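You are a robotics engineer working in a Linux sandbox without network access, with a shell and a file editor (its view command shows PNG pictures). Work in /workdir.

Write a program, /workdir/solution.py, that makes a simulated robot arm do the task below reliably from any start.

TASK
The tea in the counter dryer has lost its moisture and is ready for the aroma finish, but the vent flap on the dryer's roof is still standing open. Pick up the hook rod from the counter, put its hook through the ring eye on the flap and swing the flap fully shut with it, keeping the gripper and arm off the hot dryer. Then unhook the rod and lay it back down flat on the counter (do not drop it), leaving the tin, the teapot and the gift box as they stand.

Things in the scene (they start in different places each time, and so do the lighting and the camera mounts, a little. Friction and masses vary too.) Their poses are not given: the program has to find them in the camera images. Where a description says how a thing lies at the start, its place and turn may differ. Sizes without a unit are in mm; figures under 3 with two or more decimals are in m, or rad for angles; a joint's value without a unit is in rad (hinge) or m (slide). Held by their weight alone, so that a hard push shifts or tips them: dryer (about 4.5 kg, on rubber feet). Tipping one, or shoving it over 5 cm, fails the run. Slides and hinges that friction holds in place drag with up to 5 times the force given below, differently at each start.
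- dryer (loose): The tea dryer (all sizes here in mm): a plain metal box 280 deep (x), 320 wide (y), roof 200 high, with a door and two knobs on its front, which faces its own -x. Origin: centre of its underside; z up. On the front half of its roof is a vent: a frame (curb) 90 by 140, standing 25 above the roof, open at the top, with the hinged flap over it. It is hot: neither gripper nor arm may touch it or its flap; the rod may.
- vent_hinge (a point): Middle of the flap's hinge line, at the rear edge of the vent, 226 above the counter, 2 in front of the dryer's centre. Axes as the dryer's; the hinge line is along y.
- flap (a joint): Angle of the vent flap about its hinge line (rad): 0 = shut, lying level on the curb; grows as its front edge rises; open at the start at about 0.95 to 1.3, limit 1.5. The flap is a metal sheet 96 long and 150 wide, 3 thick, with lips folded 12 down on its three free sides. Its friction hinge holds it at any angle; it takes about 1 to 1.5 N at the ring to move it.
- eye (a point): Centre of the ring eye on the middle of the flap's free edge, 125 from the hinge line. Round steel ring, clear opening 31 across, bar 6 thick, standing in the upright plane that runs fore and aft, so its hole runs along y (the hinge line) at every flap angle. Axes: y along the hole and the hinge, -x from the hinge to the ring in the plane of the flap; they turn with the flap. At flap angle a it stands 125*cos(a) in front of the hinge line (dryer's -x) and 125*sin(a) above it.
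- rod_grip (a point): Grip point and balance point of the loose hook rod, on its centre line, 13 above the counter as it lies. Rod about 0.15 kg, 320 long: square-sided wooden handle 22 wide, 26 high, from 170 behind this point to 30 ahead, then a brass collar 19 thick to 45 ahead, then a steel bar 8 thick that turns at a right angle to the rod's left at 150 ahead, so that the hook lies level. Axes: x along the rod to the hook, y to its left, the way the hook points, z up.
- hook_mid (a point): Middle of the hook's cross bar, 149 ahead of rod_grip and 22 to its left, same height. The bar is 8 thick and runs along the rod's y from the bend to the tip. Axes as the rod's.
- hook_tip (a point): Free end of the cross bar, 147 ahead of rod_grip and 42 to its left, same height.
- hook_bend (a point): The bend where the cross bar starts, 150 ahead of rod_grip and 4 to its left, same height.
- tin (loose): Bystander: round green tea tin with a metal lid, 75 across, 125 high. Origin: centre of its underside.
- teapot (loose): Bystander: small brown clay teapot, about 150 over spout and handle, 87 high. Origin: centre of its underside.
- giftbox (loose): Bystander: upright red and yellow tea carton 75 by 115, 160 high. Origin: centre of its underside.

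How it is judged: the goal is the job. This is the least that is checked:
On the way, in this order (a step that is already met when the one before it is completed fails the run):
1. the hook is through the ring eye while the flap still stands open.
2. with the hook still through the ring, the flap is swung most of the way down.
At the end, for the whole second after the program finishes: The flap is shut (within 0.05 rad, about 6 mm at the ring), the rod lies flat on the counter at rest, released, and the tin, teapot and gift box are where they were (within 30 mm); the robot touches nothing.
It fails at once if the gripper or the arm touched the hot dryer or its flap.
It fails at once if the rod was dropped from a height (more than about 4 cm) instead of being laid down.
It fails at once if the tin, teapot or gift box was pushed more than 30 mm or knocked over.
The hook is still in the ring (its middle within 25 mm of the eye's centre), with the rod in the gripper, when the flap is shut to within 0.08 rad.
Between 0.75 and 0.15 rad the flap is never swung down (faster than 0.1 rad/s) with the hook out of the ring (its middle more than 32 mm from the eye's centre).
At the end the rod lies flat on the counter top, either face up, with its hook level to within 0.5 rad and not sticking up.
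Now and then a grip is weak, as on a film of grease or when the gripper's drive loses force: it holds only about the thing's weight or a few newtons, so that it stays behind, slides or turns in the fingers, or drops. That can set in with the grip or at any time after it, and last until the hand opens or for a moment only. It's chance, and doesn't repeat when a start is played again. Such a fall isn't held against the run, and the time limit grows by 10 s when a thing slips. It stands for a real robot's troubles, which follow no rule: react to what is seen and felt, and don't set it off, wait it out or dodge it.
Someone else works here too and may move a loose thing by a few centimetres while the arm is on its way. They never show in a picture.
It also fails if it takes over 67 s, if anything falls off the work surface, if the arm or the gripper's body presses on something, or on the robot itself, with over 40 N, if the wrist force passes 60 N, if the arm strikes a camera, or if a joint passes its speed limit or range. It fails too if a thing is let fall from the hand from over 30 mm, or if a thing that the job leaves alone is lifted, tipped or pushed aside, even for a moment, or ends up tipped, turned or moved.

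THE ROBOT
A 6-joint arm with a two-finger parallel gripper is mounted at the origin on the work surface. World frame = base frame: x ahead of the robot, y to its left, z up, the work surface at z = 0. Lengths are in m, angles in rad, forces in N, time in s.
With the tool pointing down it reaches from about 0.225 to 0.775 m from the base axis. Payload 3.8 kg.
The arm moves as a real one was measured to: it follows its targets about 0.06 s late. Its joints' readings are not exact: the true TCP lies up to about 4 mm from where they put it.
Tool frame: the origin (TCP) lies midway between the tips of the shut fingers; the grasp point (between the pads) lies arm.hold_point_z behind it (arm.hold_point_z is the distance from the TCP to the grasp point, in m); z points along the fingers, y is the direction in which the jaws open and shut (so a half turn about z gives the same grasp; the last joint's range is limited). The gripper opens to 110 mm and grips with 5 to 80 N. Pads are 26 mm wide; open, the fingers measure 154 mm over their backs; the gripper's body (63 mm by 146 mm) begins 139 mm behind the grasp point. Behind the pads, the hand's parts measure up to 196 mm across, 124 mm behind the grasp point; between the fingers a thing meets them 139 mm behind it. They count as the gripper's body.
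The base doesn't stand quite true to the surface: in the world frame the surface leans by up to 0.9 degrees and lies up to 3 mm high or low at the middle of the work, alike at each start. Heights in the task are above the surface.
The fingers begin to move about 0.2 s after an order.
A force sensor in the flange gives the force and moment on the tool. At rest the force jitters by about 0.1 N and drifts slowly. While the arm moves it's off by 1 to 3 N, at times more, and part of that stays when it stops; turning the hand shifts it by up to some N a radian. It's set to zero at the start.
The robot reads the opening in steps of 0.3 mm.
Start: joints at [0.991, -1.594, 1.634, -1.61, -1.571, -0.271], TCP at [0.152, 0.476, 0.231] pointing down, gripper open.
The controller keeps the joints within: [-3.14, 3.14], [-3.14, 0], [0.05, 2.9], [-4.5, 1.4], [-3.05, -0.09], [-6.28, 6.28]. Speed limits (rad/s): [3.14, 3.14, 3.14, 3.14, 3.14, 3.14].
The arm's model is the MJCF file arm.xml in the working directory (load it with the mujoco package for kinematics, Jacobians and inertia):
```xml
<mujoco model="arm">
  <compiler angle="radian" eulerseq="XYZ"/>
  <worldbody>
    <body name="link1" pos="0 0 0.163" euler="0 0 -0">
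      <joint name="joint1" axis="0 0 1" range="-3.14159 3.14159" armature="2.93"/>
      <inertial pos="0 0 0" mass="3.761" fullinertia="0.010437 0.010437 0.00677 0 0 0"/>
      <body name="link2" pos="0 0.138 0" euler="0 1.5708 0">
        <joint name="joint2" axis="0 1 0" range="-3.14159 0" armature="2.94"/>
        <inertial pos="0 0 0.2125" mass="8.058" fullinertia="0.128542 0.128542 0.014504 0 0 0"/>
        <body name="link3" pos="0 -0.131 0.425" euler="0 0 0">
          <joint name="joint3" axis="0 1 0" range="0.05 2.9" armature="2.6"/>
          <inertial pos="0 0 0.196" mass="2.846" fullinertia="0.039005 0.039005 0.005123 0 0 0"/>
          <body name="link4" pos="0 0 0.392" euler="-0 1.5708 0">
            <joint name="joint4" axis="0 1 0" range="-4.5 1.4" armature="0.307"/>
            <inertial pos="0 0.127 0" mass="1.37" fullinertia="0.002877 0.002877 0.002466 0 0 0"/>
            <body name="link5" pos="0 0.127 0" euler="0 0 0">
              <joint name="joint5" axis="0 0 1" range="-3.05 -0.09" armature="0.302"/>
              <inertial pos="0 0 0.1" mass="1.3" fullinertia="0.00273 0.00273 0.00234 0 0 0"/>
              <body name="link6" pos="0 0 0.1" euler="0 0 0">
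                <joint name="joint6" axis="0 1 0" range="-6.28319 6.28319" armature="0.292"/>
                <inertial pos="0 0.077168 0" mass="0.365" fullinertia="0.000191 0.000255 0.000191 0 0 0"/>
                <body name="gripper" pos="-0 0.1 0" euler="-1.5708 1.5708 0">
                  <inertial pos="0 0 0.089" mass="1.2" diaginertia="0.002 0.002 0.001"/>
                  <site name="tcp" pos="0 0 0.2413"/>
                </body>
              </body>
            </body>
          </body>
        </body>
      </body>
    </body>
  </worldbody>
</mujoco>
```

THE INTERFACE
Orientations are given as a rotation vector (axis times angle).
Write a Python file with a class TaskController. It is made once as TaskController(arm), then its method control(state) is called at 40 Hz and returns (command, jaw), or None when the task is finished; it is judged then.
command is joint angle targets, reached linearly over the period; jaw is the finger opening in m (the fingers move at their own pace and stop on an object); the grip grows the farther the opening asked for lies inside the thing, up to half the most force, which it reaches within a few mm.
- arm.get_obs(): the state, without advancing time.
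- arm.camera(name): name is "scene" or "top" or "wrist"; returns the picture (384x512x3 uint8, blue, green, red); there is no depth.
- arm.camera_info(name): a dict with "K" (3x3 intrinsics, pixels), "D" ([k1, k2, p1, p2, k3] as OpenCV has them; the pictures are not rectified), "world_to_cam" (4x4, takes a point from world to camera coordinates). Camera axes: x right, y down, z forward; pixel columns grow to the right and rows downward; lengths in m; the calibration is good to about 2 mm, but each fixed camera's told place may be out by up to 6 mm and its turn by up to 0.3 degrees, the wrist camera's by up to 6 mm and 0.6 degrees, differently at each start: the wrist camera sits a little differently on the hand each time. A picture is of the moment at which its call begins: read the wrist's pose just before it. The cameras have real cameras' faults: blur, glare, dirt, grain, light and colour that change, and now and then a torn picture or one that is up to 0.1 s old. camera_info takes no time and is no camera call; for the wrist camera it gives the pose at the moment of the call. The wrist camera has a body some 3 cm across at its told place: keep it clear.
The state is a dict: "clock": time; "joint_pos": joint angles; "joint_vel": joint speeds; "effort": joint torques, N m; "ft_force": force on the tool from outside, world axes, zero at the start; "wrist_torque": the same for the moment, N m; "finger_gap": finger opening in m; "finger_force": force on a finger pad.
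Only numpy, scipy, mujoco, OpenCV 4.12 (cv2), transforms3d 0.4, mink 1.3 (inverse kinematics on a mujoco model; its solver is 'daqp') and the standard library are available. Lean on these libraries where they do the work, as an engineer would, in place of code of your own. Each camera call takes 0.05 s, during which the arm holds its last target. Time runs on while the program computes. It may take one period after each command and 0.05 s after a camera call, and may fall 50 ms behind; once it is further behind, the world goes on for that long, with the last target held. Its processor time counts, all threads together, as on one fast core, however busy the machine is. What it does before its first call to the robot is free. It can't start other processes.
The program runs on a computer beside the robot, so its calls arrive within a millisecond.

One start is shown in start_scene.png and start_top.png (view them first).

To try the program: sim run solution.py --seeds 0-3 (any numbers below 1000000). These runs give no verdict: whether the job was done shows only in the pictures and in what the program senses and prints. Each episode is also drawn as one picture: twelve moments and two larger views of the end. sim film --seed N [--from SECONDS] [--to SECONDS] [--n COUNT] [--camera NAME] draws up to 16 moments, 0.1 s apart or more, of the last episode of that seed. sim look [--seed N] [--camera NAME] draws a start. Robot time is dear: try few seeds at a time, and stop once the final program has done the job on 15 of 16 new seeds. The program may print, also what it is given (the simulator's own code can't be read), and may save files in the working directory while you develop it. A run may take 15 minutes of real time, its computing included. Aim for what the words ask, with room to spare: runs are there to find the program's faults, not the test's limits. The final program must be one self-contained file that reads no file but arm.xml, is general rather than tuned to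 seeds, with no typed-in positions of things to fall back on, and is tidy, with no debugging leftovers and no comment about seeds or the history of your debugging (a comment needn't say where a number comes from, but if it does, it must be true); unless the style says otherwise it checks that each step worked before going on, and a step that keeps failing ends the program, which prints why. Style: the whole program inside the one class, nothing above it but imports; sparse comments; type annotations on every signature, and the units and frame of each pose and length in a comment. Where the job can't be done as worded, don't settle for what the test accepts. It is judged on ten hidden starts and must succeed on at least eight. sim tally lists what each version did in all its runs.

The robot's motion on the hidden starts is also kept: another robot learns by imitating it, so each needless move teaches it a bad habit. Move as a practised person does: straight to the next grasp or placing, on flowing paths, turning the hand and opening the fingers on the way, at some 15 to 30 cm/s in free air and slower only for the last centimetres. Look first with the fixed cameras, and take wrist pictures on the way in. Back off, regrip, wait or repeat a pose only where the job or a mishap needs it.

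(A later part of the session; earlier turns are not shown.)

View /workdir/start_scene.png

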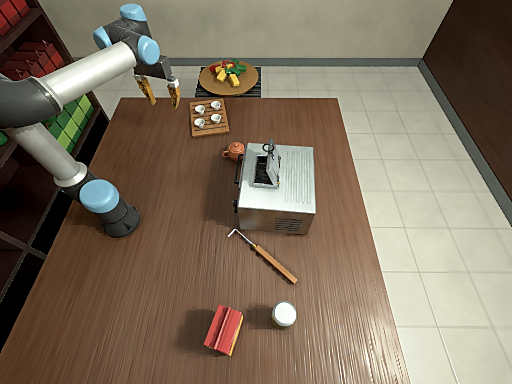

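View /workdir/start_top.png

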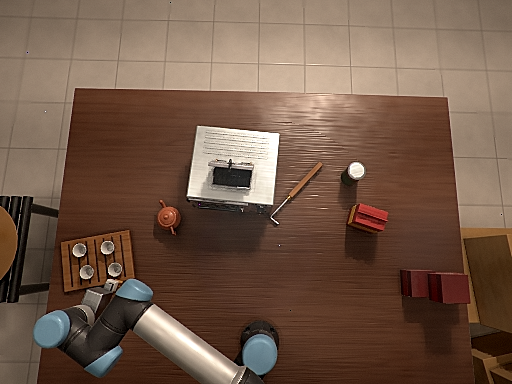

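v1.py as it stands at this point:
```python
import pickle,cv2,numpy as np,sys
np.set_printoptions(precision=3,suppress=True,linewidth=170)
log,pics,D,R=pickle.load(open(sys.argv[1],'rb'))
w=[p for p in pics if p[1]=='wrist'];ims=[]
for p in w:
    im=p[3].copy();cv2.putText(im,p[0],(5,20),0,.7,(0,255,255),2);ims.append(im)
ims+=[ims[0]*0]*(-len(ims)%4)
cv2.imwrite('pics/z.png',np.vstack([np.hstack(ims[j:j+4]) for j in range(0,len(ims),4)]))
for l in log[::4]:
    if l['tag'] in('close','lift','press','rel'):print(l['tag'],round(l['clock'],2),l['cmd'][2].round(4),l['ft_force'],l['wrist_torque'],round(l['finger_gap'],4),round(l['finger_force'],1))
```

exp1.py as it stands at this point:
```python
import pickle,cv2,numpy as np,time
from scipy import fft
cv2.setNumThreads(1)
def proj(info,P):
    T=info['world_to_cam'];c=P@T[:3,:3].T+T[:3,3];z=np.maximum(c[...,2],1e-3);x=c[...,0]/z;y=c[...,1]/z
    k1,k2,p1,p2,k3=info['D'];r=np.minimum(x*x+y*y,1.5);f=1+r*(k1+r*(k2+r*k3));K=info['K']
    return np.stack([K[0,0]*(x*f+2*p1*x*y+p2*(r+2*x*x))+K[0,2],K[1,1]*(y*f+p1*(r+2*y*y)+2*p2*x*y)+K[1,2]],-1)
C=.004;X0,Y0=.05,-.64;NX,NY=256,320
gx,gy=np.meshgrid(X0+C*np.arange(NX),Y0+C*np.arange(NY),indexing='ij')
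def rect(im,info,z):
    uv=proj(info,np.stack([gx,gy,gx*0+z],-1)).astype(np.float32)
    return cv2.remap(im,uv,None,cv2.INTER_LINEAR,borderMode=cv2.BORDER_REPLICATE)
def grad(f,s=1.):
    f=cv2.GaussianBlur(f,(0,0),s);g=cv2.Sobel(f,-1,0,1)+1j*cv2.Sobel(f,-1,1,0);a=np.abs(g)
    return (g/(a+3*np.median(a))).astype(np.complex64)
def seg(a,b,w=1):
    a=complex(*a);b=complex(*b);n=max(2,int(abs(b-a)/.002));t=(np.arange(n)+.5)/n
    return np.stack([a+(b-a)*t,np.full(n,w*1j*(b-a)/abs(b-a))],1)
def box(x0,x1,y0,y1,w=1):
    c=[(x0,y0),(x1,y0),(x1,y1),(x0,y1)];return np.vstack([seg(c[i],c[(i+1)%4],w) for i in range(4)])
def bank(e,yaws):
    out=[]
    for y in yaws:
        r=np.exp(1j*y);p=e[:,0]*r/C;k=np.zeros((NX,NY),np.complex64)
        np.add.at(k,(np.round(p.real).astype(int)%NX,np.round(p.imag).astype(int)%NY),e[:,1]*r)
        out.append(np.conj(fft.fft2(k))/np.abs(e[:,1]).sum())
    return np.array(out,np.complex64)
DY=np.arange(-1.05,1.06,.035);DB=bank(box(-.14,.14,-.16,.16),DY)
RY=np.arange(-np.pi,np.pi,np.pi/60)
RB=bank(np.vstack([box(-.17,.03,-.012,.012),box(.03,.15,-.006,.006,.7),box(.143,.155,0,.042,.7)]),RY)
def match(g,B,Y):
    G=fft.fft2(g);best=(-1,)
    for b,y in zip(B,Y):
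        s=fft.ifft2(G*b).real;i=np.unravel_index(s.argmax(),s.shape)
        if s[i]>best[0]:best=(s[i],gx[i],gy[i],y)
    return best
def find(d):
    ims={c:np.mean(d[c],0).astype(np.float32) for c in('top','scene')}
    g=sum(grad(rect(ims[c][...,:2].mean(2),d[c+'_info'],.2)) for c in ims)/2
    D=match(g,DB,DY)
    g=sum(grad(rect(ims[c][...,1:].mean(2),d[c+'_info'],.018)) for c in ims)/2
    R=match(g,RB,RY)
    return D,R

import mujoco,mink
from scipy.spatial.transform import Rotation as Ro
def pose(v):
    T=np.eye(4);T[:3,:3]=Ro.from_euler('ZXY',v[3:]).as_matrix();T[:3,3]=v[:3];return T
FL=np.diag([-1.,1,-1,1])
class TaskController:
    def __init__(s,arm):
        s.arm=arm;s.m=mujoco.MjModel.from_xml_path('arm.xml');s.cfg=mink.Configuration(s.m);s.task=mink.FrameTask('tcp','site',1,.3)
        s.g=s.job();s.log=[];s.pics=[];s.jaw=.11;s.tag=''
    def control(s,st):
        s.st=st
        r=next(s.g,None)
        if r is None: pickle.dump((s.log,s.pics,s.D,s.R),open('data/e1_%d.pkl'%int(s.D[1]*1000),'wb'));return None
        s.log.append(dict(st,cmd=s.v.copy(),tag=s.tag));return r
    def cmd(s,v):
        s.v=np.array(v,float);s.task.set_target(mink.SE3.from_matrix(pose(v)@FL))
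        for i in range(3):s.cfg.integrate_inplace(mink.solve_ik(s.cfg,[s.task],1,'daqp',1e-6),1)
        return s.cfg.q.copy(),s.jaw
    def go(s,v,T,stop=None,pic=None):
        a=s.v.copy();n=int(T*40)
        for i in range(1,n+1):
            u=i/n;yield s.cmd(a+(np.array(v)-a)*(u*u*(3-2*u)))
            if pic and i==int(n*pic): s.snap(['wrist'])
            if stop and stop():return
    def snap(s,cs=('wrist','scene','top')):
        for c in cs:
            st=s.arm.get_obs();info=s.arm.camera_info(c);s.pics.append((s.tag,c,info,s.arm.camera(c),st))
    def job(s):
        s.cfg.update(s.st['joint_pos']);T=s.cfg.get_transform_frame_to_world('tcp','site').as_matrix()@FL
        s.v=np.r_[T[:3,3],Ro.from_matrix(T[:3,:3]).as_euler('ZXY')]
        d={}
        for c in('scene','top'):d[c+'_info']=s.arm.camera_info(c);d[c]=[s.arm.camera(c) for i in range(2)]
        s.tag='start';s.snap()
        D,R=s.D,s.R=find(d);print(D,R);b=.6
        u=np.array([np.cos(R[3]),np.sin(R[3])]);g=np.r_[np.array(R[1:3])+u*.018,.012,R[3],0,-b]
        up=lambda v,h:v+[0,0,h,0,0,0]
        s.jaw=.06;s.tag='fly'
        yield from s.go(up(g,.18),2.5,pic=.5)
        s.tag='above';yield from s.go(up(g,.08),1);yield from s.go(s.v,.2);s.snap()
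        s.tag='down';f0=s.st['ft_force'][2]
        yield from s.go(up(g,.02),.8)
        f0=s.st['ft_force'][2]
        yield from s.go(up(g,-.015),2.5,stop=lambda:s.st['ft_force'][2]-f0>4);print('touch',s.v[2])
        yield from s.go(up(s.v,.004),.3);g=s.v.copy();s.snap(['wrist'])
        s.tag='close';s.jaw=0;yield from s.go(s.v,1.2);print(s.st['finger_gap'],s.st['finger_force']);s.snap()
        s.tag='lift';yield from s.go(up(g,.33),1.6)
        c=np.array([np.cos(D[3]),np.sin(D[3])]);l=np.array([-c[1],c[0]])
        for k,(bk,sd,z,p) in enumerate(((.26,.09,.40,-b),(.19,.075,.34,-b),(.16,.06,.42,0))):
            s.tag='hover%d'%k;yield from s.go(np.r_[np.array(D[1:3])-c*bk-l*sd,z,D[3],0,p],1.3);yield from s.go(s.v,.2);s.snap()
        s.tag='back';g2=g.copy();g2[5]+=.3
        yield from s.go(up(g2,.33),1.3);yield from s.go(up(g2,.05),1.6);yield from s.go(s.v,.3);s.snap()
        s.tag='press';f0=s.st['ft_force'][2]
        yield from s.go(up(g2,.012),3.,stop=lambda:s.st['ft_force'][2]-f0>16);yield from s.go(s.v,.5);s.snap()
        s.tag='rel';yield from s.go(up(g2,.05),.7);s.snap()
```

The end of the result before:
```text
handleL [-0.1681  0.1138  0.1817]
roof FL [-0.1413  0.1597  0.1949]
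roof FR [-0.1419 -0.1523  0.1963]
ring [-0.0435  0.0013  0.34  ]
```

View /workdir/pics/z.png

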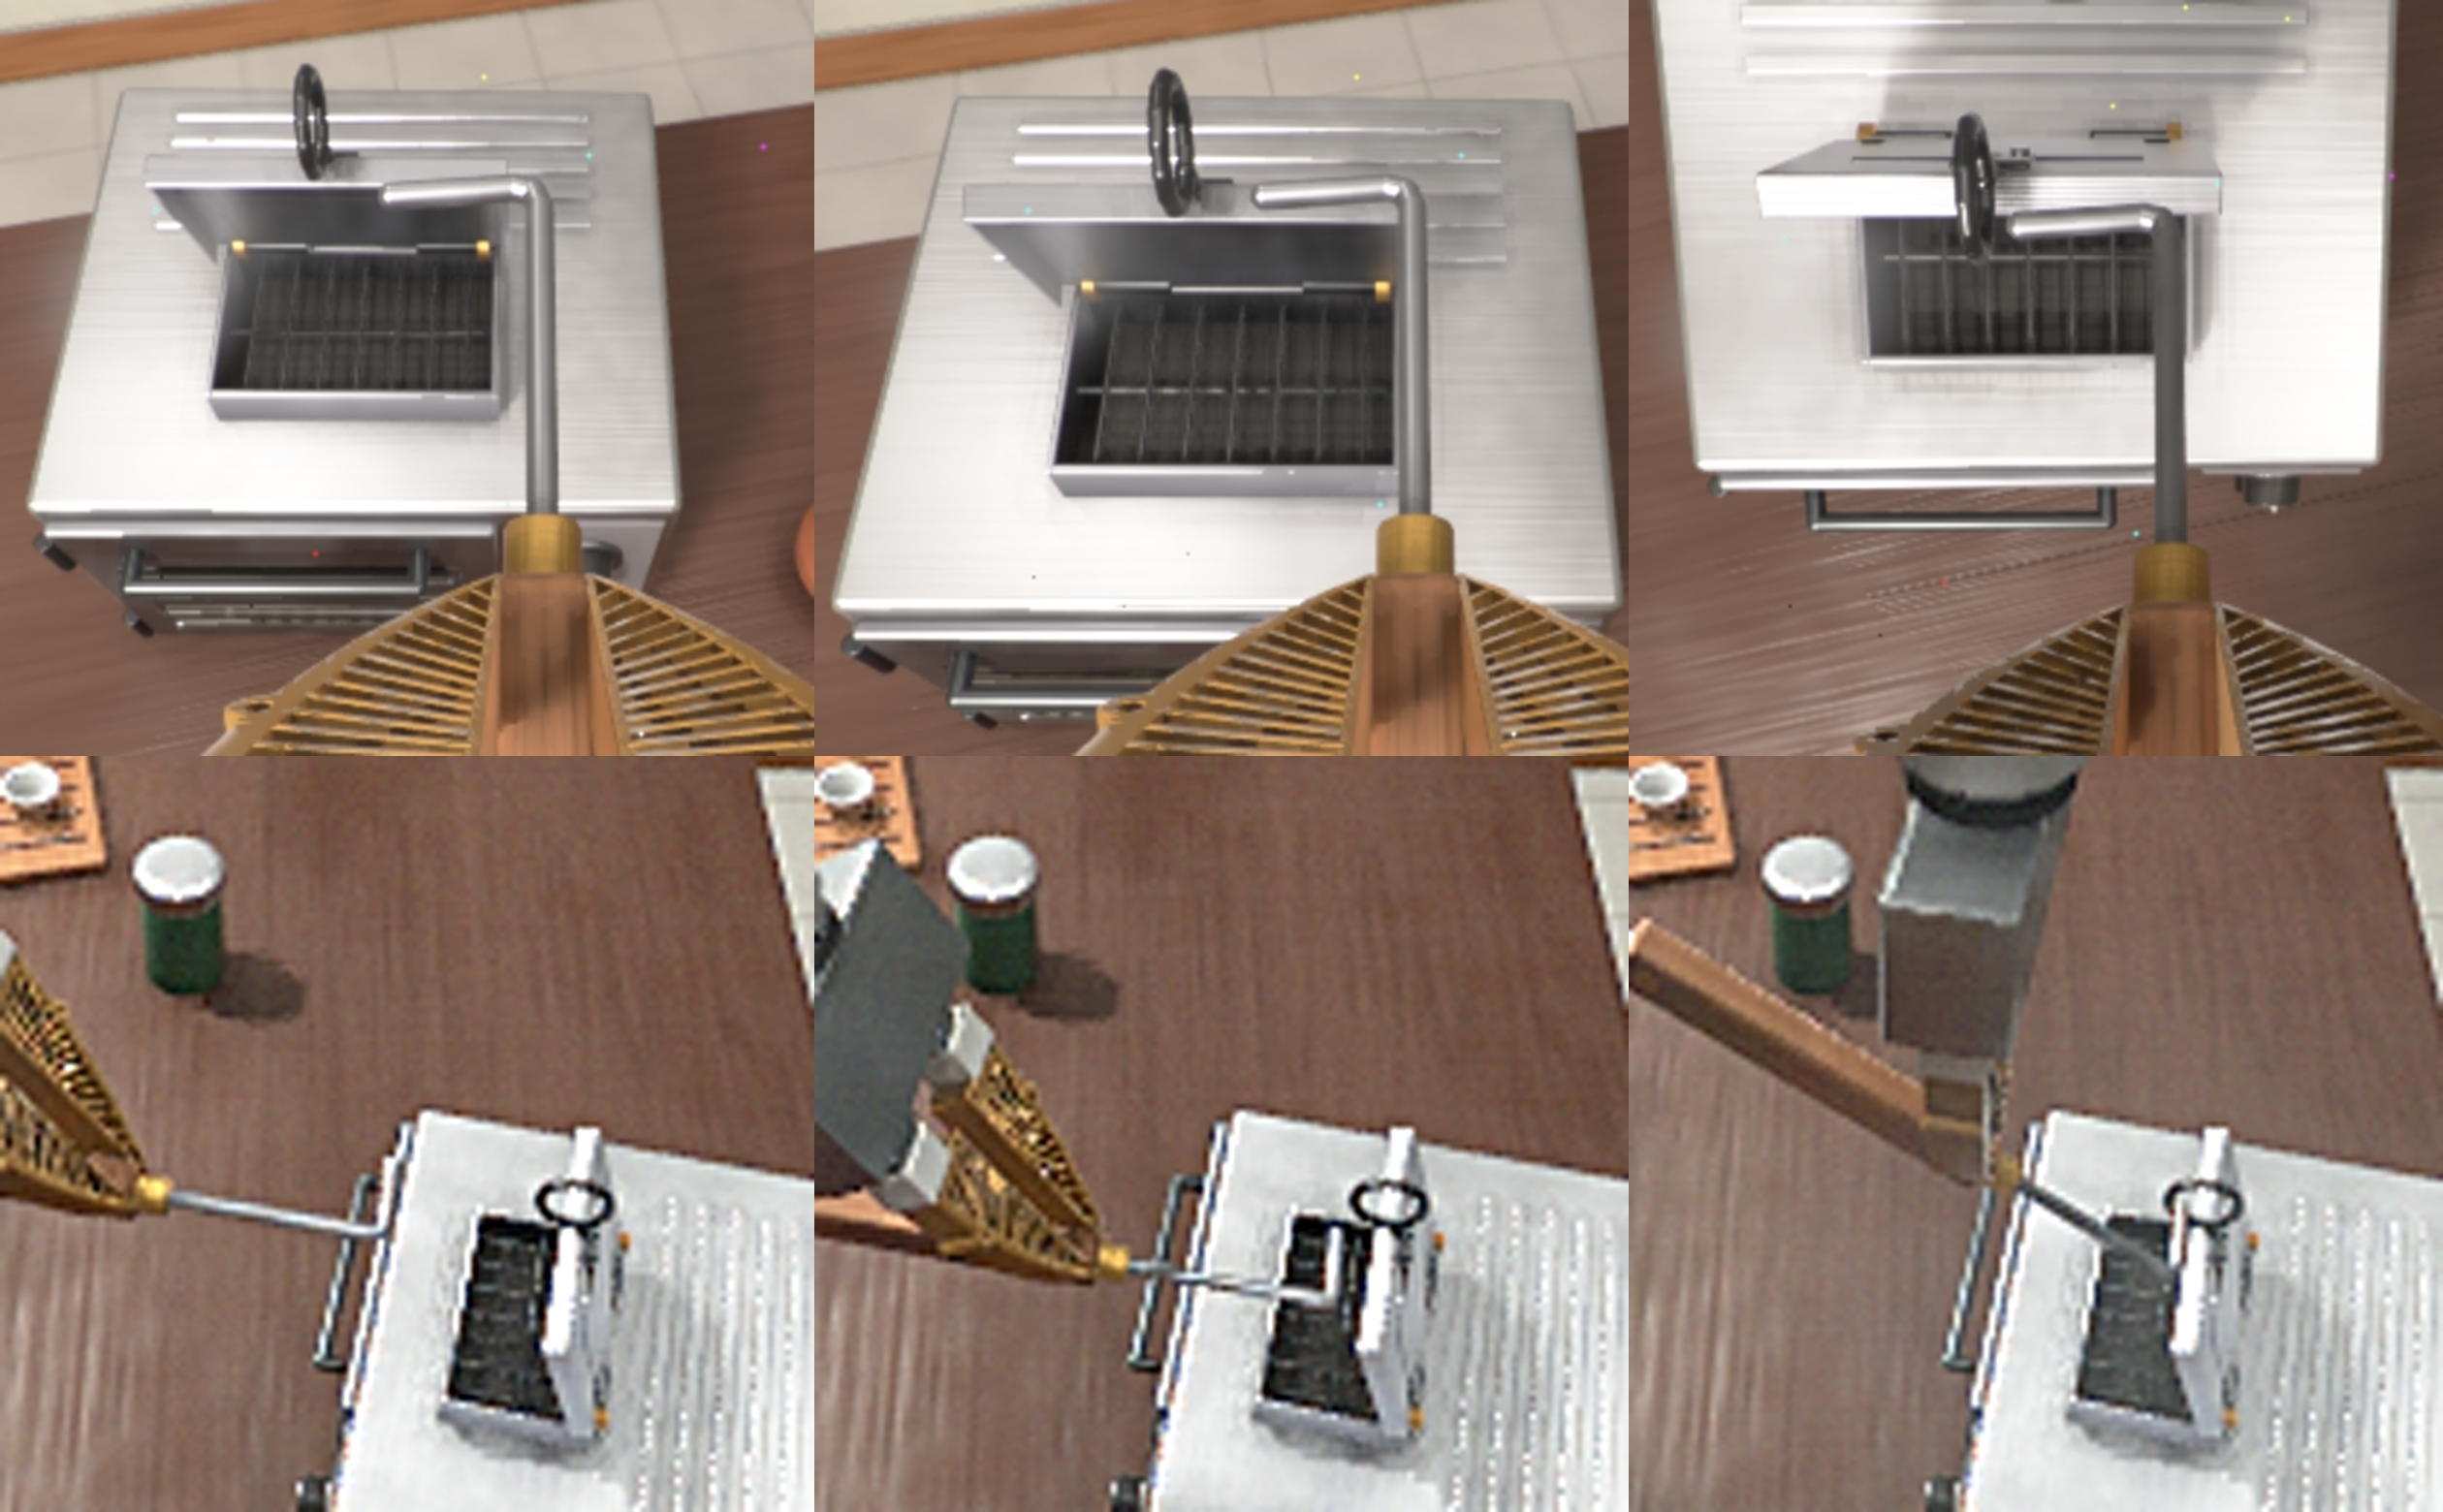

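```bash
cd /workdir; python - <<'E'
s=open('exp1.py').read()
a=s.index("        D,R=s.D,s.R=find(d)")
s=s[:a]+'''        D,R=s.D,s.R=find(d);print(D,R);b=.5
        u=np.array([np.cos(R[3]),np.sin(R[3])]);g=np.r_[np.array(R[1:3])+u*.018,.012,R[3],-.45,-b]
        ax=np.r_[pose(np.r_[g[:5],0])[:3,2],0,0,0]
        up=lambda v,h:v+[0,0,h,0,0,0]
        s.jaw=.05;s.tag='fly'
        yield from s.go(g+ax*.22,2.5)
        s.tag='above';yield from s.go(g+ax*.08,1);s.snap()
        s.tag='down'
        yield from s.go(g+ax*.025,.8)
        f0=s.st['ft_force'][2]
        yield from s.go(g-ax*.015,2.,stop=lambda:s.st['ft_force'][2]-f0>4);print('touch',s.v[2])
        yield from s.go(s.v+ax*.002,.2);g=s.v.copy();s.snap(['wrist'])
        s.tag='close';s.jaw=0;yield from s.go(s.v,.8);print(s.st['finger_gap'],s.st['finger_force']);s.snap()
        s.tag='lift';yield from s.go(g+ax*.05,.6);s.snap(['wrist'])
        g2=g+[-.1,0,0,0,.45,.6]
        yield from s.go(up(g2,.095),1.3);yield from s.go(s.v,.2);s.snap()
        s.tag='press';f0=s.st['ft_force'][2]
        yield from s.go(up(g2,.02),3.5,stop=lambda:s.st['ft_force'][2]-f0>16);s.snap()
        s.tag='rel';yield from s.go(up(g2,.08),.9);s.snap()
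'''
open('exp2.py','w').write(s)
E
sim run exp2.py --seeds 14; python v1.py data/e1_782.pkl
```

View /workdir/pics/z.png

```text
seed 14: ran (15.52 s, 0.07 s of it while the program computed)
  peaks (forces smoothed over 0.04 s; joint_speed as a share of its limit): {'wrist_N': 8.61, 'joint_speed': 0.59}
  printed:
    (np.float32(0.8095031), np.float64(0.782), np.float64(0.0), np.float64(0.20999999999999708)) (np.float32(0.6516912), np.float64(0.5780000000000001), np.float64(-0.028000000000000025), np.float64(1.6231562043547125))
    touch 0.012480613640880746
    0.022307999999999998 37.31821531007881
seed 14 drawn, picture: /workdir/pics/film_22_14.png
1 run
close 6.32 0.0143 [0.577 0.626 1.364] [-1.12   0.777  0.001] 0.05 0.6
close 6.42 0.0143 [0.262 0.157 1.181] [-1.134  0.754 -0.002] 0.05 0.6
close 6.52 0.0143 [ 0.801  0.821 -0.034] [-1.296  0.937  0.016] 0.0409 0.0
close 6.62 0.0143 [0.07  0.709 4.541] [-0.48   0.507  0.126] 0.0223 37.4
close 6.72 0.0143 [0.362 0.604 4.296] [-0.497  0.5    0.102] 0.0223 37.3
close 6.82 0.0143 [0.343 0.288 4.581] [-0.511  0.488  0.105] 0.0223 37.3
close 6.92 0.0143 [0.404 0.668 4.613] [-0.514  0.491  0.103] 0.0223 37.3
close 7.02 0.0143 [-0.018  0.521  4.457] [-0.51   0.49   0.103] 0.0223 37.3
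lift 7.27 0.0162 [0.68  0.496 2.988] [-0.638  0.407 -0.002] 0.022 37.1
lift 7.37 0.0235 [ 1.052  0.538 -3.427] [-1.731  1.091 -0.064] 0.0206 37.7
lift 7.47 0.034 [ 1.016  0.541 -2.549] [-1.558  1.13   0.   ] 0.0206 37.7
lift 7.57 0.0451 [ 0.363  0.653 -2.596] [-1.518  1.129  0.033] 0.0206 37.7
lift 7.67 0.0543 [ 0.393  0.673 -1.523] [-1.481  1.12   0.031] 0.0206 37.7
lift 7.77 0.0591 [-0.02   0.352 -1.034] [-1.438  1.146  0.056] 0.0206 37.7
lift 7.92 0.0598 [ 0.795  0.354 -2.147] [-1.537  1.097 -0.015] 0.0206 37.7
lift 8.02 0.0618 [ 1.25   0.544 -2.441] [-1.585  1.098 -0.032] 0.0206 37.7
lift 8.12 0.0651 [ 1.066  0.174 -2.529] [-1.477  1.069 -0.019] 0.0206 37.7
lift 8.22 0.0694 [ 1.43   0.59  -3.085] [-1.32   1.007 -0.016] 0.0206 37.7
lift 8.32 0.0744 [ 0.52  -0.022 -1.777] [-1.138  0.933 -0.002] 0.0206 37.7
lift 8.42 0.08 [ 0.233 -0.541 -1.905] [-0.929  0.855 -0.002] 0.0206 37.7
lift 8.52 0.0857 [ 0.952 -0.012 -2.002] [-0.699  0.734  0.003] 0.0206 37.7
lift 8.62 0.0914 [ 0.426 -0.268 -1.813] [-0.464  0.586  0.006] 0.0206 37.7
lift 8.72 0.0967 [ 0.846 -0.114 -1.968] [-0.24   0.473  0.001] 0.0206 37.7
lift 8.82 0.1015 [ 0.228  0.68  -1.328] [-0.008  0.323  0.003] 0.0206 37.7
lift 8.92 0.1053 [ 0.541 -0.073 -1.852] [0.169 0.207 0.005] 0.0206 37.7
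lift 9.02 0.108 [ 0.745  1.316 -1.498] [0.325 0.118 0.005] 0.0206 37.7
lift 9.12 0.1092 [-0.125  0.53  -2.14 ] [ 0.419  0.068 -0.005] 0.0206 37.7
lift 9.22 0.1093 [ 0.509  0.361 -1.745] [ 0.41  0.03 -0.01] 0.0206 37.7
lift 9.32 0.1093 [ 0.26  -0.274 -1.957] [ 0.383  0.032 -0.008] 0.0206 37.7
press 9.57 0.1092 [ 0.225 -0.035 -1.693] [ 0.392  0.024 -0.003] 0.0206 37.7
press 9.67 0.1087 [ 0.401  0.135 -1.571] [ 0.385  0.01  -0.005] 0.0206 37.7
press 9.77 0.108 [-0.059  0.151 -1.563] [0.396 0.018 0.011] 0.0206 37.7
press 9.87 0.1069 [ 0.174  0.16  -1.815] [0.395 0.02  0.003] 0.0206 37.7
press 9.97 0.1055 [-0.094  0.188 -1.678] [0.39  0.013 0.001] 0.0206 37.7
press 10.07 0.1039 [ 0.302  0.162 -1.75 ] [ 0.396  0.016 -0.   ] 0.0206 37.7
press 10.17 0.102 [ 0.448  0.306 -1.227] [ 0.388  0.015 -0.01 ] 0.0206 37.7
press 10.27 0.0999 [ 0.164  0.203 -0.874] [0.4   0.013 0.003] 0.0206 37.7
press 10.37 0.0976 [-0.227  0.087 -1.743] [0.39  0.007 0.003] 0.0206 37.7
press 10.47 0.0951 [-0.091 -0.218 -1.099] [0.385 0.013 0.01 ] 0.0206 37.7
press 10.57 0.0924 [ 0.176  0.041 -0.967] [ 0.393  0.012 -0.008] 0.0206 37.7
press 10.67 0.0896 [-0.226  0.24  -1.2  ] [0.381 0.007 0.002] 0.0206 37.7
press 10.77 0.0867 [ 0.157  0.38  -1.596] [0.388 0.006 0.005] 0.0206 37.7
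press 10.87 0.0837 [-0.076 -0.005 -1.424] [0.38  0.014 0.004] 0.0206 37.7
press 10.97 0.0805 [ 0.215  0.463 -0.866] [0.389 0.024 0.   ] 0.0206 37.7
press 11.07 0.0774 [ 0.62   0.266 -0.979] [0.382 0.013 0.002] 0.0206 37.7
press 11.17 0.0742 [-0.212 -0.378 -1.32 ] [0.388 0.017 0.009] 0.0206 37.7
press 11.27 0.071 [ 0.304  0.108 -1.335] [0.384 0.014 0.005] 0.0206 37.7
press 11.37 0.0678 [ 0.304  0.084 -0.673] [ 0.38   0.013 -0.008] 0.0206 37.8
press 11.47 0.0646 [ 0.475 -0.021 -0.524] [ 0.357  0.018 -0.011] 0.0206 37.9
press 11.57 0.0615 [ 0.245 -0.708  0.562] [0.372 0.03  0.   ] 0.0203 38.0
press 11.67 0.0584 [ 0.265 -0.662  0.451] [ 0.348  0.025 -0.004] 0.0203 38.2
press 11.77 0.0554 [-0.244 -0.544  0.154] [0.362 0.027 0.01 ] 0.0203 38.3
press 11.87 0.0525 [0.005 0.329 0.377] [0.357 0.019 0.008] 0.0203 38.4
press 11.97 0.0498 [ 0.533 -0.293  0.21 ] [0.37  0.039 0.007] 0.0199 38.5
press 12.07 0.0472 [ 0.125 -0.47   0.427] [0.366 0.043 0.014] 0.0199 38.5
press 12.17 0.0448 [ 0.013 -0.062  0.491] [0.376 0.053 0.006] 0.0199 38.6
press 12.27 0.0426 [ 0.215 -0.018  0.652] [0.386 0.036 0.001] 0.0199 38.7
press 12.37 0.0406 [ 0.294 -0.667  1.049] [0.391 0.04  0.003] 0.0199 38.7
press 12.47 0.0388 [ 0.48  -0.302  0.605] [0.387 0.059 0.015] 0.0199 38.8
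press 12.57 0.0373 [ 0.738 -0.308  0.408] [ 0.39   0.048 -0.006] 0.0199 38.8
press 12.67 0.0361 [-0.006 -0.695  0.89 ] [0.381 0.035 0.012] 0.0196 38.9
press 12.77 0.0352 [ 0.106 -0.18   1.218] [0.384 0.034 0.011] 0.0196 38.9
press 12.87 0.0346 [-0.213  0.258  0.767] [0.387 0.052 0.014] 0.0196 38.9
press 12.97 0.0343 [-0.403  0.07   0.686] [0.404 0.063 0.023] 0.0196 38.9
rel 13.22 0.0355 [-0.242  0.196  0.671] [0.433 0.016 0.016] 0.0196 38.9
rel 13.32 0.0402 [-0.718  0.33  -0.745] [0.597 0.036 0.002] 0.0196 38.8
rel 13.42 0.0477 [-0.696  0.221 -3.148] [0.391 0.014 0.007] 0.0196 38.8
rel 13.52 0.0569 [-0.146 -0.297 -2.087] [0.411 0.015 0.005] 0.0196 38.7
rel 13.62 0.0668 [ 0.363 -0.219 -2.159] [ 0.39   0.026 -0.005] 0.0196 38.8
rel 13.72 0.0765 [ 0.68  -0.79  -2.033] [ 0.378  0.027 -0.009] 0.0196 38.8
rel 13.82 0.0849 [ 0.45   0.127 -2.397] [0.385 0.029 0.008] 0.0196 38.8
rel 13.92 0.0911 [ 0.496 -0.132 -2.048] [ 0.379  0.019 -0.   ] 0.0196 38.8
rel 14.02 0.0941 [ 0.254  0.185 -1.717] [ 0.352  0.036 -0.005] 0.0196 38.8
```

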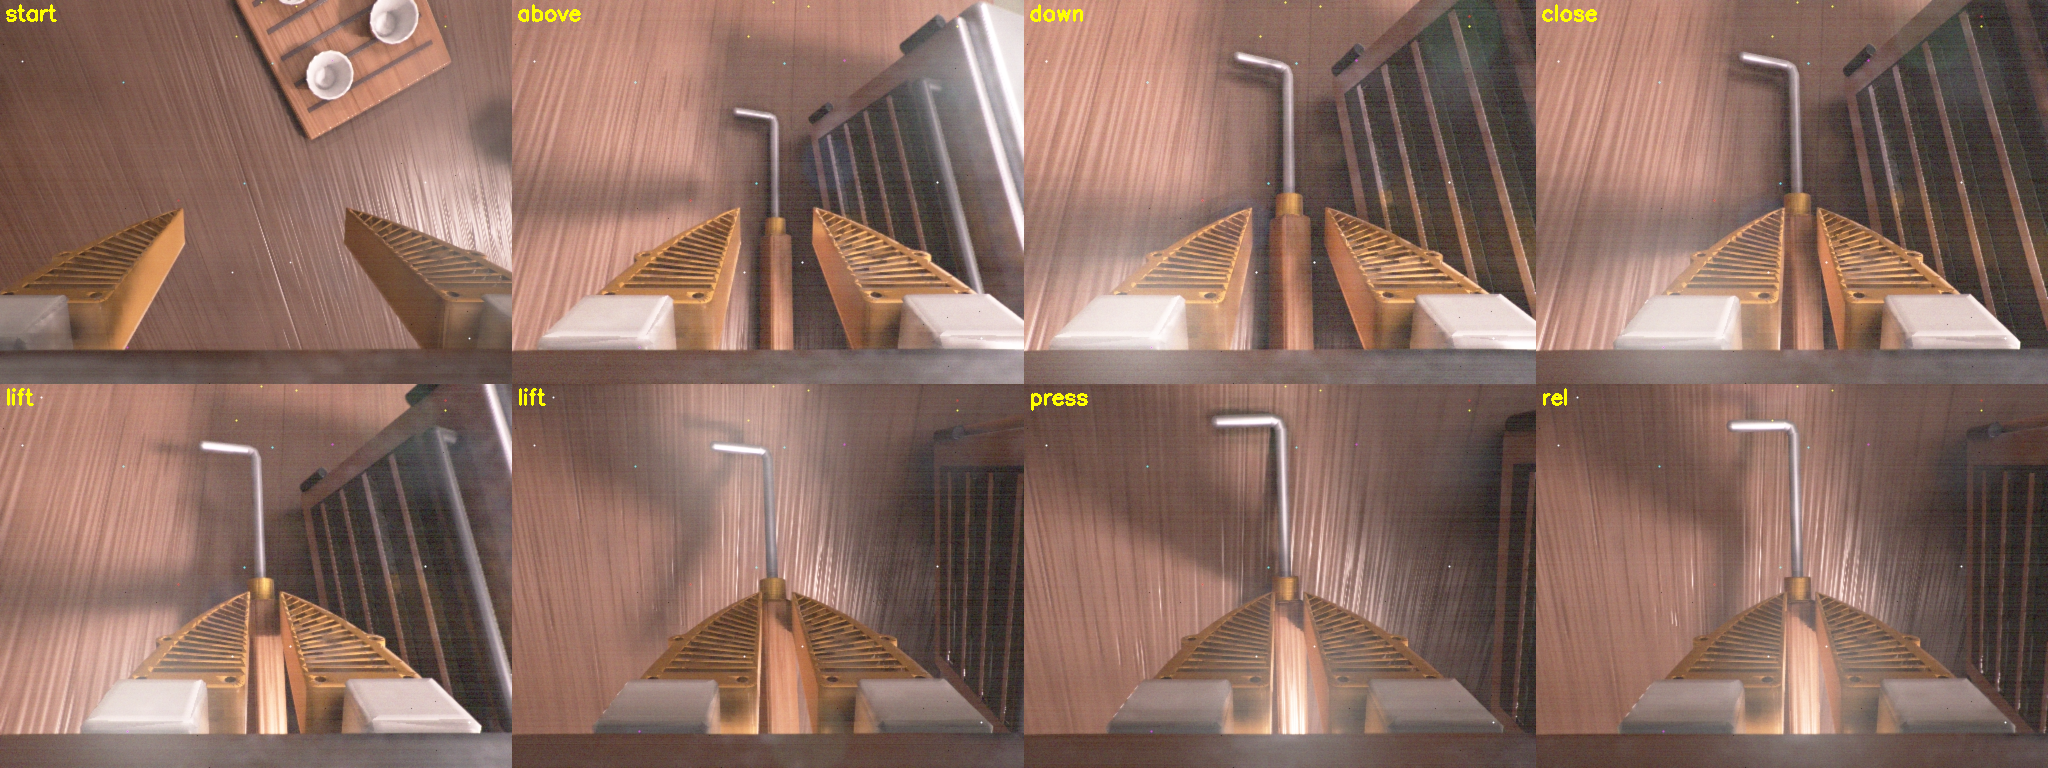

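```bash
cd /workdir; python - <<'E'
s=open('exp1.py').read()
a=s.index("        D,R=s.D,s.R=find(d)")
s=s[:a]+'''        D,R=s.D,s.R=find(d)
        u=np.array([np.cos(R[3]),np.sin(R[3])])
        up=lambda v,h:v+[0,0,h,0,0,0]
        xy=np.array(R[1:3])+u*.018;yaw=R[3]
        for k,b in enumerate((.3,.85,.6)):
            g=np.r_[xy,.013*np.sin(b),yaw,0,-b]
            s.jaw=.05;s.tag='fly'
            if k==0: yield from s.go(up(g,.12),2.2)
            yield from s.go(up(g,.008),1.2);f0=s.st['ft_force'][2]
            yield from s.go(up(g,-.012),1.5,stop=lambda:s.st['ft_force'][2]-f0>3);print('touch',b,s.v[2])
            yield from s.go(up(s.v,.002),.2);g=s.v.copy()
            s.jaw=0;yield from s.go(s.v,.5)
            if k==0: xy=np.array([.42,.0]);yaw=1.5
            g[:2]=xy;g[3]=yaw;g2=g+[0,0,0,0,0,.35]
            s.tag='move';yield from s.go(up(s.v,.05),.5)
            yield from s.go(up(g2,.045),1.2 if k==0 else .6);yield from s.go(s.v,.2);s.snap(['wrist'])
            s.tag='press';yield from s.go(up(g2,.003),2.2);s.snap(['wrist'])
            s.tag='open';s.jaw=.05;yield from s.go(s.v,.5);yield from s.go(up(s.v,.012),.3)
'''
open('exp3.py','w').write(s.replace('e1_','e3_'))
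E
sim run exp3.py --seeds 10; python v1.py data/e3_786.pkl
```

View /workdir/pics/z.png

```text
seed 10: ran (25.87 s, 0.05 s of it while the program computed)
  peaks (forces smoothed over 0.04 s; joint_speed as a share of its limit): {'wrist_N': 5.99, 'joint_speed': 0.41}
  printed:
    touch 0.3 -0.0006350891652544422
    touch 0.85 0.007266830452008989
    touch 0.6 0.0038453521541354577
seed 10 drawn, picture: /workdir/pics/film_23_10.png
1 run
press 7.35 0.0463 [ 0.232 -0.728 -0.994] [ 0.228 -0.008  0.014] 0.0199 39.9
press 7.45 0.0458 [ 0.149 -0.782 -1.026] [ 0.226 -0.008  0.017] 0.0199 39.9
press 7.55 0.0449 [-0.005 -0.97  -1.046] [ 0.228 -0.026  0.03 ] 0.0199 39.9
press 7.65 0.0435 [-0.381 -0.517 -1.18 ] [ 0.231 -0.012  0.026] 0.0199 39.9
press 7.75 0.0418 [ 0.369 -0.926 -1.051] [0.237 0.009 0.018] 0.0199 39.9
press 7.85 0.0398 [-0.193 -0.486 -1.033] [ 0.233 -0.023  0.01 ] 0.0199 39.9
press 7.95 0.0375 [-0.376 -0.209 -0.773] [ 0.252 -0.006  0.008] 0.0199 39.9
press 8.05 0.035 [-0.606 -0.798  0.136] [0.254 0.042 0.036] 0.0199 40.0
press 8.15 0.0324 [-0.387 -0.346  1.036] [0.25  0.034 0.01 ] 0.0199 40.0
press 8.25 0.0296 [-0.857 -1.199  1.884] [0.262 0.015 0.035] 0.0199 40.0
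press 8.35 0.0268 [-0.47  -1.762  3.025] [0.278 0.029 0.035] 0.0199 40.0
press 8.45 0.0239 [-0.195 -1.53   2.837] [0.296 0.03  0.02 ] 0.0199 40.0
press 8.55 0.0211 [-0.293 -1.703  3.764] [0.31  0.028 0.03 ] 0.0199 40.0
press 8.65 0.0183 [-0.726 -1.948  5.276] [0.342 0.044 0.042] 0.0199 40.0
press 8.75 0.0157 [-0.477 -1.916  4.19 ] [0.342 0.004 0.026] 0.0199 40.0
press 8.85 0.0132 [-0.779 -1.753  3.765] [ 0.349 -0.018  0.033] 0.0199 40.0
press 8.95 0.0109 [-0.239 -1.987  4.   ] [ 0.357 -0.002  0.028] 0.0199 40.0
press 9.05 0.0089 [-0.153 -2.025  4.738] [0.392 0.05  0.029] 0.0199 40.0
press 9.15 0.0072 [-0.186 -1.921  4.567] [0.389 0.02  0.041] 0.0199 40.0
press 9.25 0.0059 [-0.061 -2.112  4.224] [0.383 0.001 0.036] 0.0199 40.0
press 9.35 0.0049 [-0.229 -2.012  3.626] [0.365 0.017 0.033] 0.0199 40.0
press 9.45 0.0044 [-0.279 -1.85   4.074] [0.393 0.041 0.036] 0.0199 40.0
press 14.45 0.0541 [-0.597  0.173 -1.287] [-1.422  0.069  0.   ] 0.0199 40.0
press 14.55 0.0535 [-0.712  0.182 -1.395] [-1.411  0.08  -0.   ] 0.0199 40.0
press 14.65 0.0525 [-0.622  0.66  -1.228] [-1.415  0.074  0.004] 0.0199 40.0
press 14.75 0.051 [-0.573  0.622 -1.031] [-1.424  0.077 -0.001] 0.0199 40.0
press 14.85 0.0492 [-0.03   0.216 -1.364] [-1.416  0.084  0.002] 0.0199 40.0
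press 14.95 0.0472 [-0.365  0.4   -1.125] [-1.417  0.089 -0.011] 0.0199 40.0
press 15.05 0.0448 [-0.155  0.368 -1.088] [-1.421  0.082 -0.005] 0.0199 40.0
press 15.15 0.0423 [ 0.197  0.021 -0.145] [-1.221  0.099 -0.009] 0.0199 40.0
press 15.25 0.0396 [-0.533  0.092  0.964] [-1.02   0.086  0.017] 0.0199 40.0
press 15.35 0.0368 [-0.374 -0.552  2.019] [-0.832  0.084  0.009] 0.0199 40.0
press 15.45 0.034 [-0.388 -0.854  3.131] [-0.663  0.077  0.007] 0.0199 40.0
press 15.55 0.0311 [-0.089 -1.23   3.606] [-0.461  0.074  0.045] 0.0199 40.0
press 15.65 0.0283 [ 0.333 -1.152  4.22 ] [-0.315  0.072  0.016] 0.0199 40.0
press 15.75 0.0256 [-0.181 -1.773  5.485] [-0.156  0.076  0.026] 0.0199 40.0
press 15.85 0.0229 [ 0.241 -1.539  4.688] [-0.164  0.049  0.011] 0.0199 40.0
press 15.95 0.0205 [-0.069 -1.541  4.705] [-0.177  0.044  0.009] 0.0199 40.0
press 16.05 0.0183 [-0.026 -1.568  4.88 ] [-0.214  0.035 -0.009] 0.0199 40.0
press 16.15 0.0164 [ 0.115 -1.594  4.73 ] [-0.27   0.019 -0.01 ] 0.0199 40.0
press 16.25 0.0147 [ 0.065 -1.572  4.952] [-0.164  0.063  0.016] 0.0199 40.0
press 16.35 0.0135 [ 0.327 -1.706  4.314] [-0.234  0.032 -0.015] 0.0199 40.0
press 16.45 0.0127 [-0.084 -0.997  4.561] [-0.181  0.055  0.   ] 0.0199 40.0
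press 16.55 0.0123 [ 0.135 -1.1    4.463] [-0.226  0.034 -0.023] 0.0199 40.0
press 21.55 0.0508 [ 0.022 -0.528 -1.873] [-0.695  0.029  0.015] 0.0199 40.0
press 21.65 0.0503 [-0.347 -0.769 -1.657] [-0.69   0.038  0.028] 0.0199 40.0
press 21.75 0.0493 [ 0.04  -0.428 -1.787] [-0.683  0.038  0.009] 0.0199 40.0
press 21.85 0.048 [-0.035 -0.621 -1.423] [-0.675  0.036  0.004] 0.0199 40.0
press 21.95 0.0463 [ 0.135 -0.791 -0.832] [-0.678  0.044  0.007] 0.0199 40.0
press 22.05 0.0443 [-0.336 -0.739 -1.057] [-0.676  0.041  0.012] 0.0199 40.0
press 22.15 0.042 [-0.367 -0.696 -0.972] [-0.683  0.056  0.021] 0.0199 40.0
press 22.25 0.0395 [-0.174 -0.343 -0.853] [-0.695  0.044  0.01 ] 0.0199 40.0
press 22.35 0.0369 [-0.369 -0.575  1.038] [-0.501  0.066  0.026] 0.0199 40.0
press 22.45 0.0341 [ 0.034 -1.201  1.281] [-0.418  0.07   0.02 ] 0.0199 40.0
press 22.55 0.0313 [ 0.075 -1.26   1.836] [-0.315  0.067  0.03 ] 0.0199 40.0
press 22.65 0.0284 [-0.115 -1.476  2.909] [-0.224  0.064  0.022] 0.0199 40.0
press 22.75 0.0256 [-0.27  -1.332  3.467] [-0.13   0.057  0.034] 0.0199 40.0
press 22.85 0.0228 [-0.714 -1.373  4.44 ] [-0.055  0.048  0.027] 0.0199 40.0
press 22.95 0.0202 [-0.611 -1.49   5.443] [0.041 0.055 0.037] 0.0199 40.0
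press 23.05 0.0177 [-0.291 -1.55   4.918] [0.036 0.062 0.025] 0.0199 40.0
press 23.15 0.0154 [-0.49  -1.563  4.512] [0.033 0.066 0.018] 0.0199 40.0
press 23.25 0.0134 [-0.277 -1.97   4.318] [0.011 0.052 0.035] 0.0199 40.0
press 23.35 0.0117 [-0.581 -2.017  4.025] [-0.011  0.058  0.038] 0.0199 40.0
press 23.45 0.0103 [-0.502 -1.818  4.666] [0.042 0.056 0.04 ] 0.0199 40.0
press 23.55 0.0094 [-0.025 -1.686  4.142] [0.004 0.059 0.023] 0.0199 40.0
press 23.65 0.0089 [-0.271 -1.465  4.353] [0.014 0.058 0.02 ] 0.0199 40.0
```

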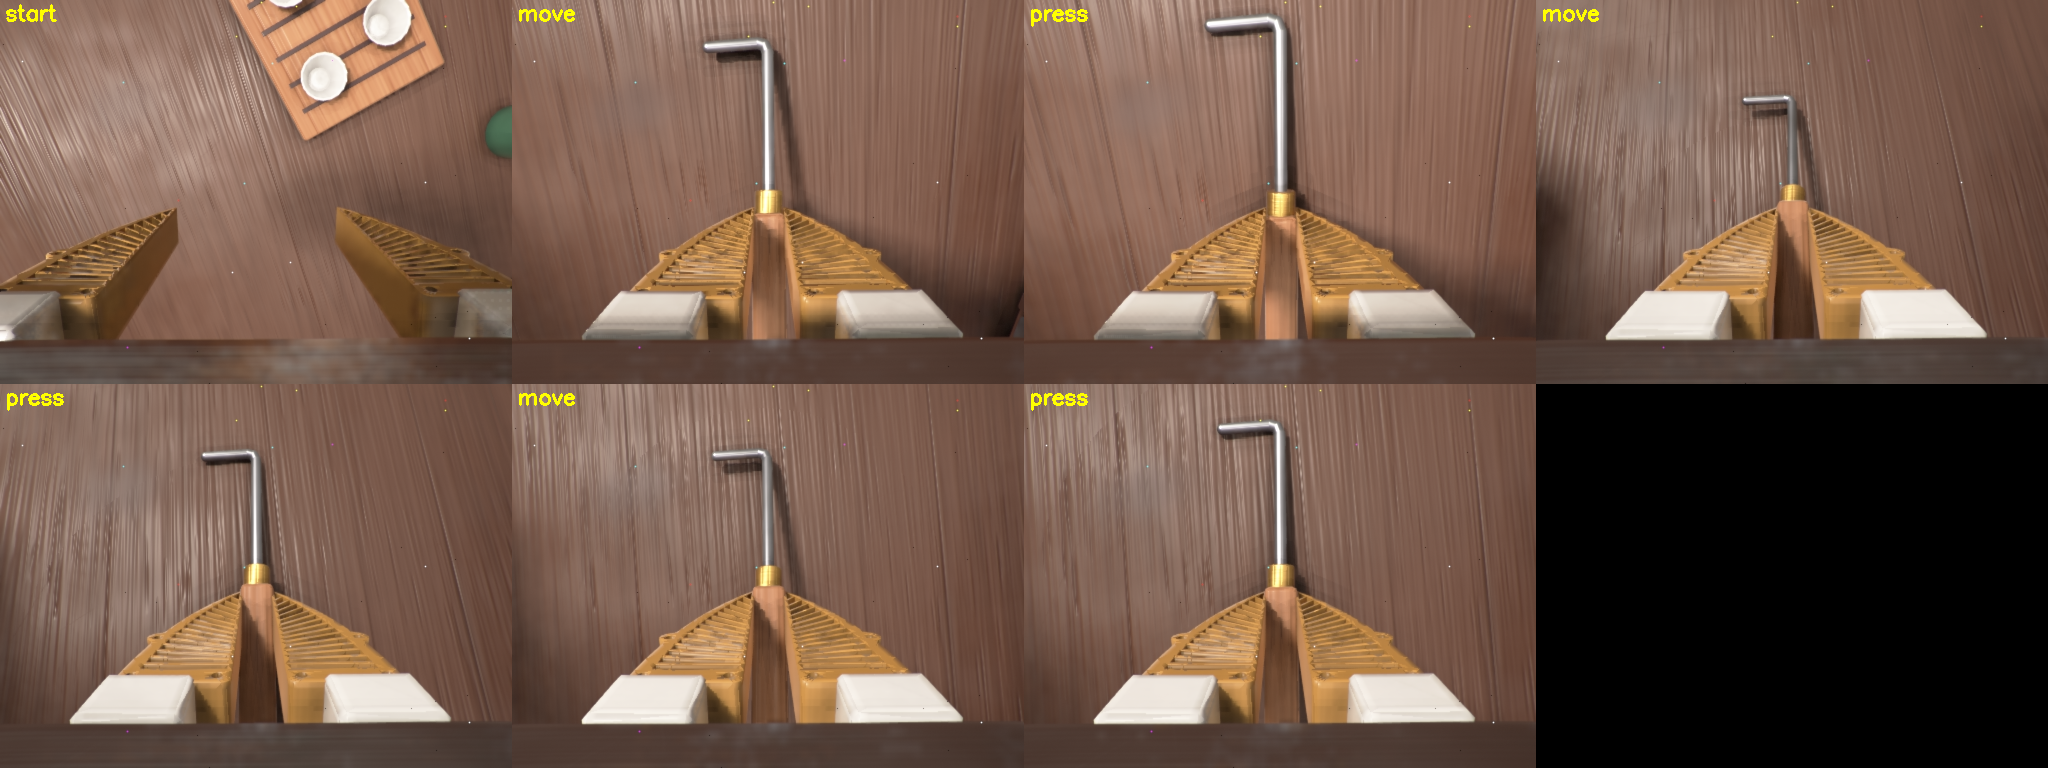

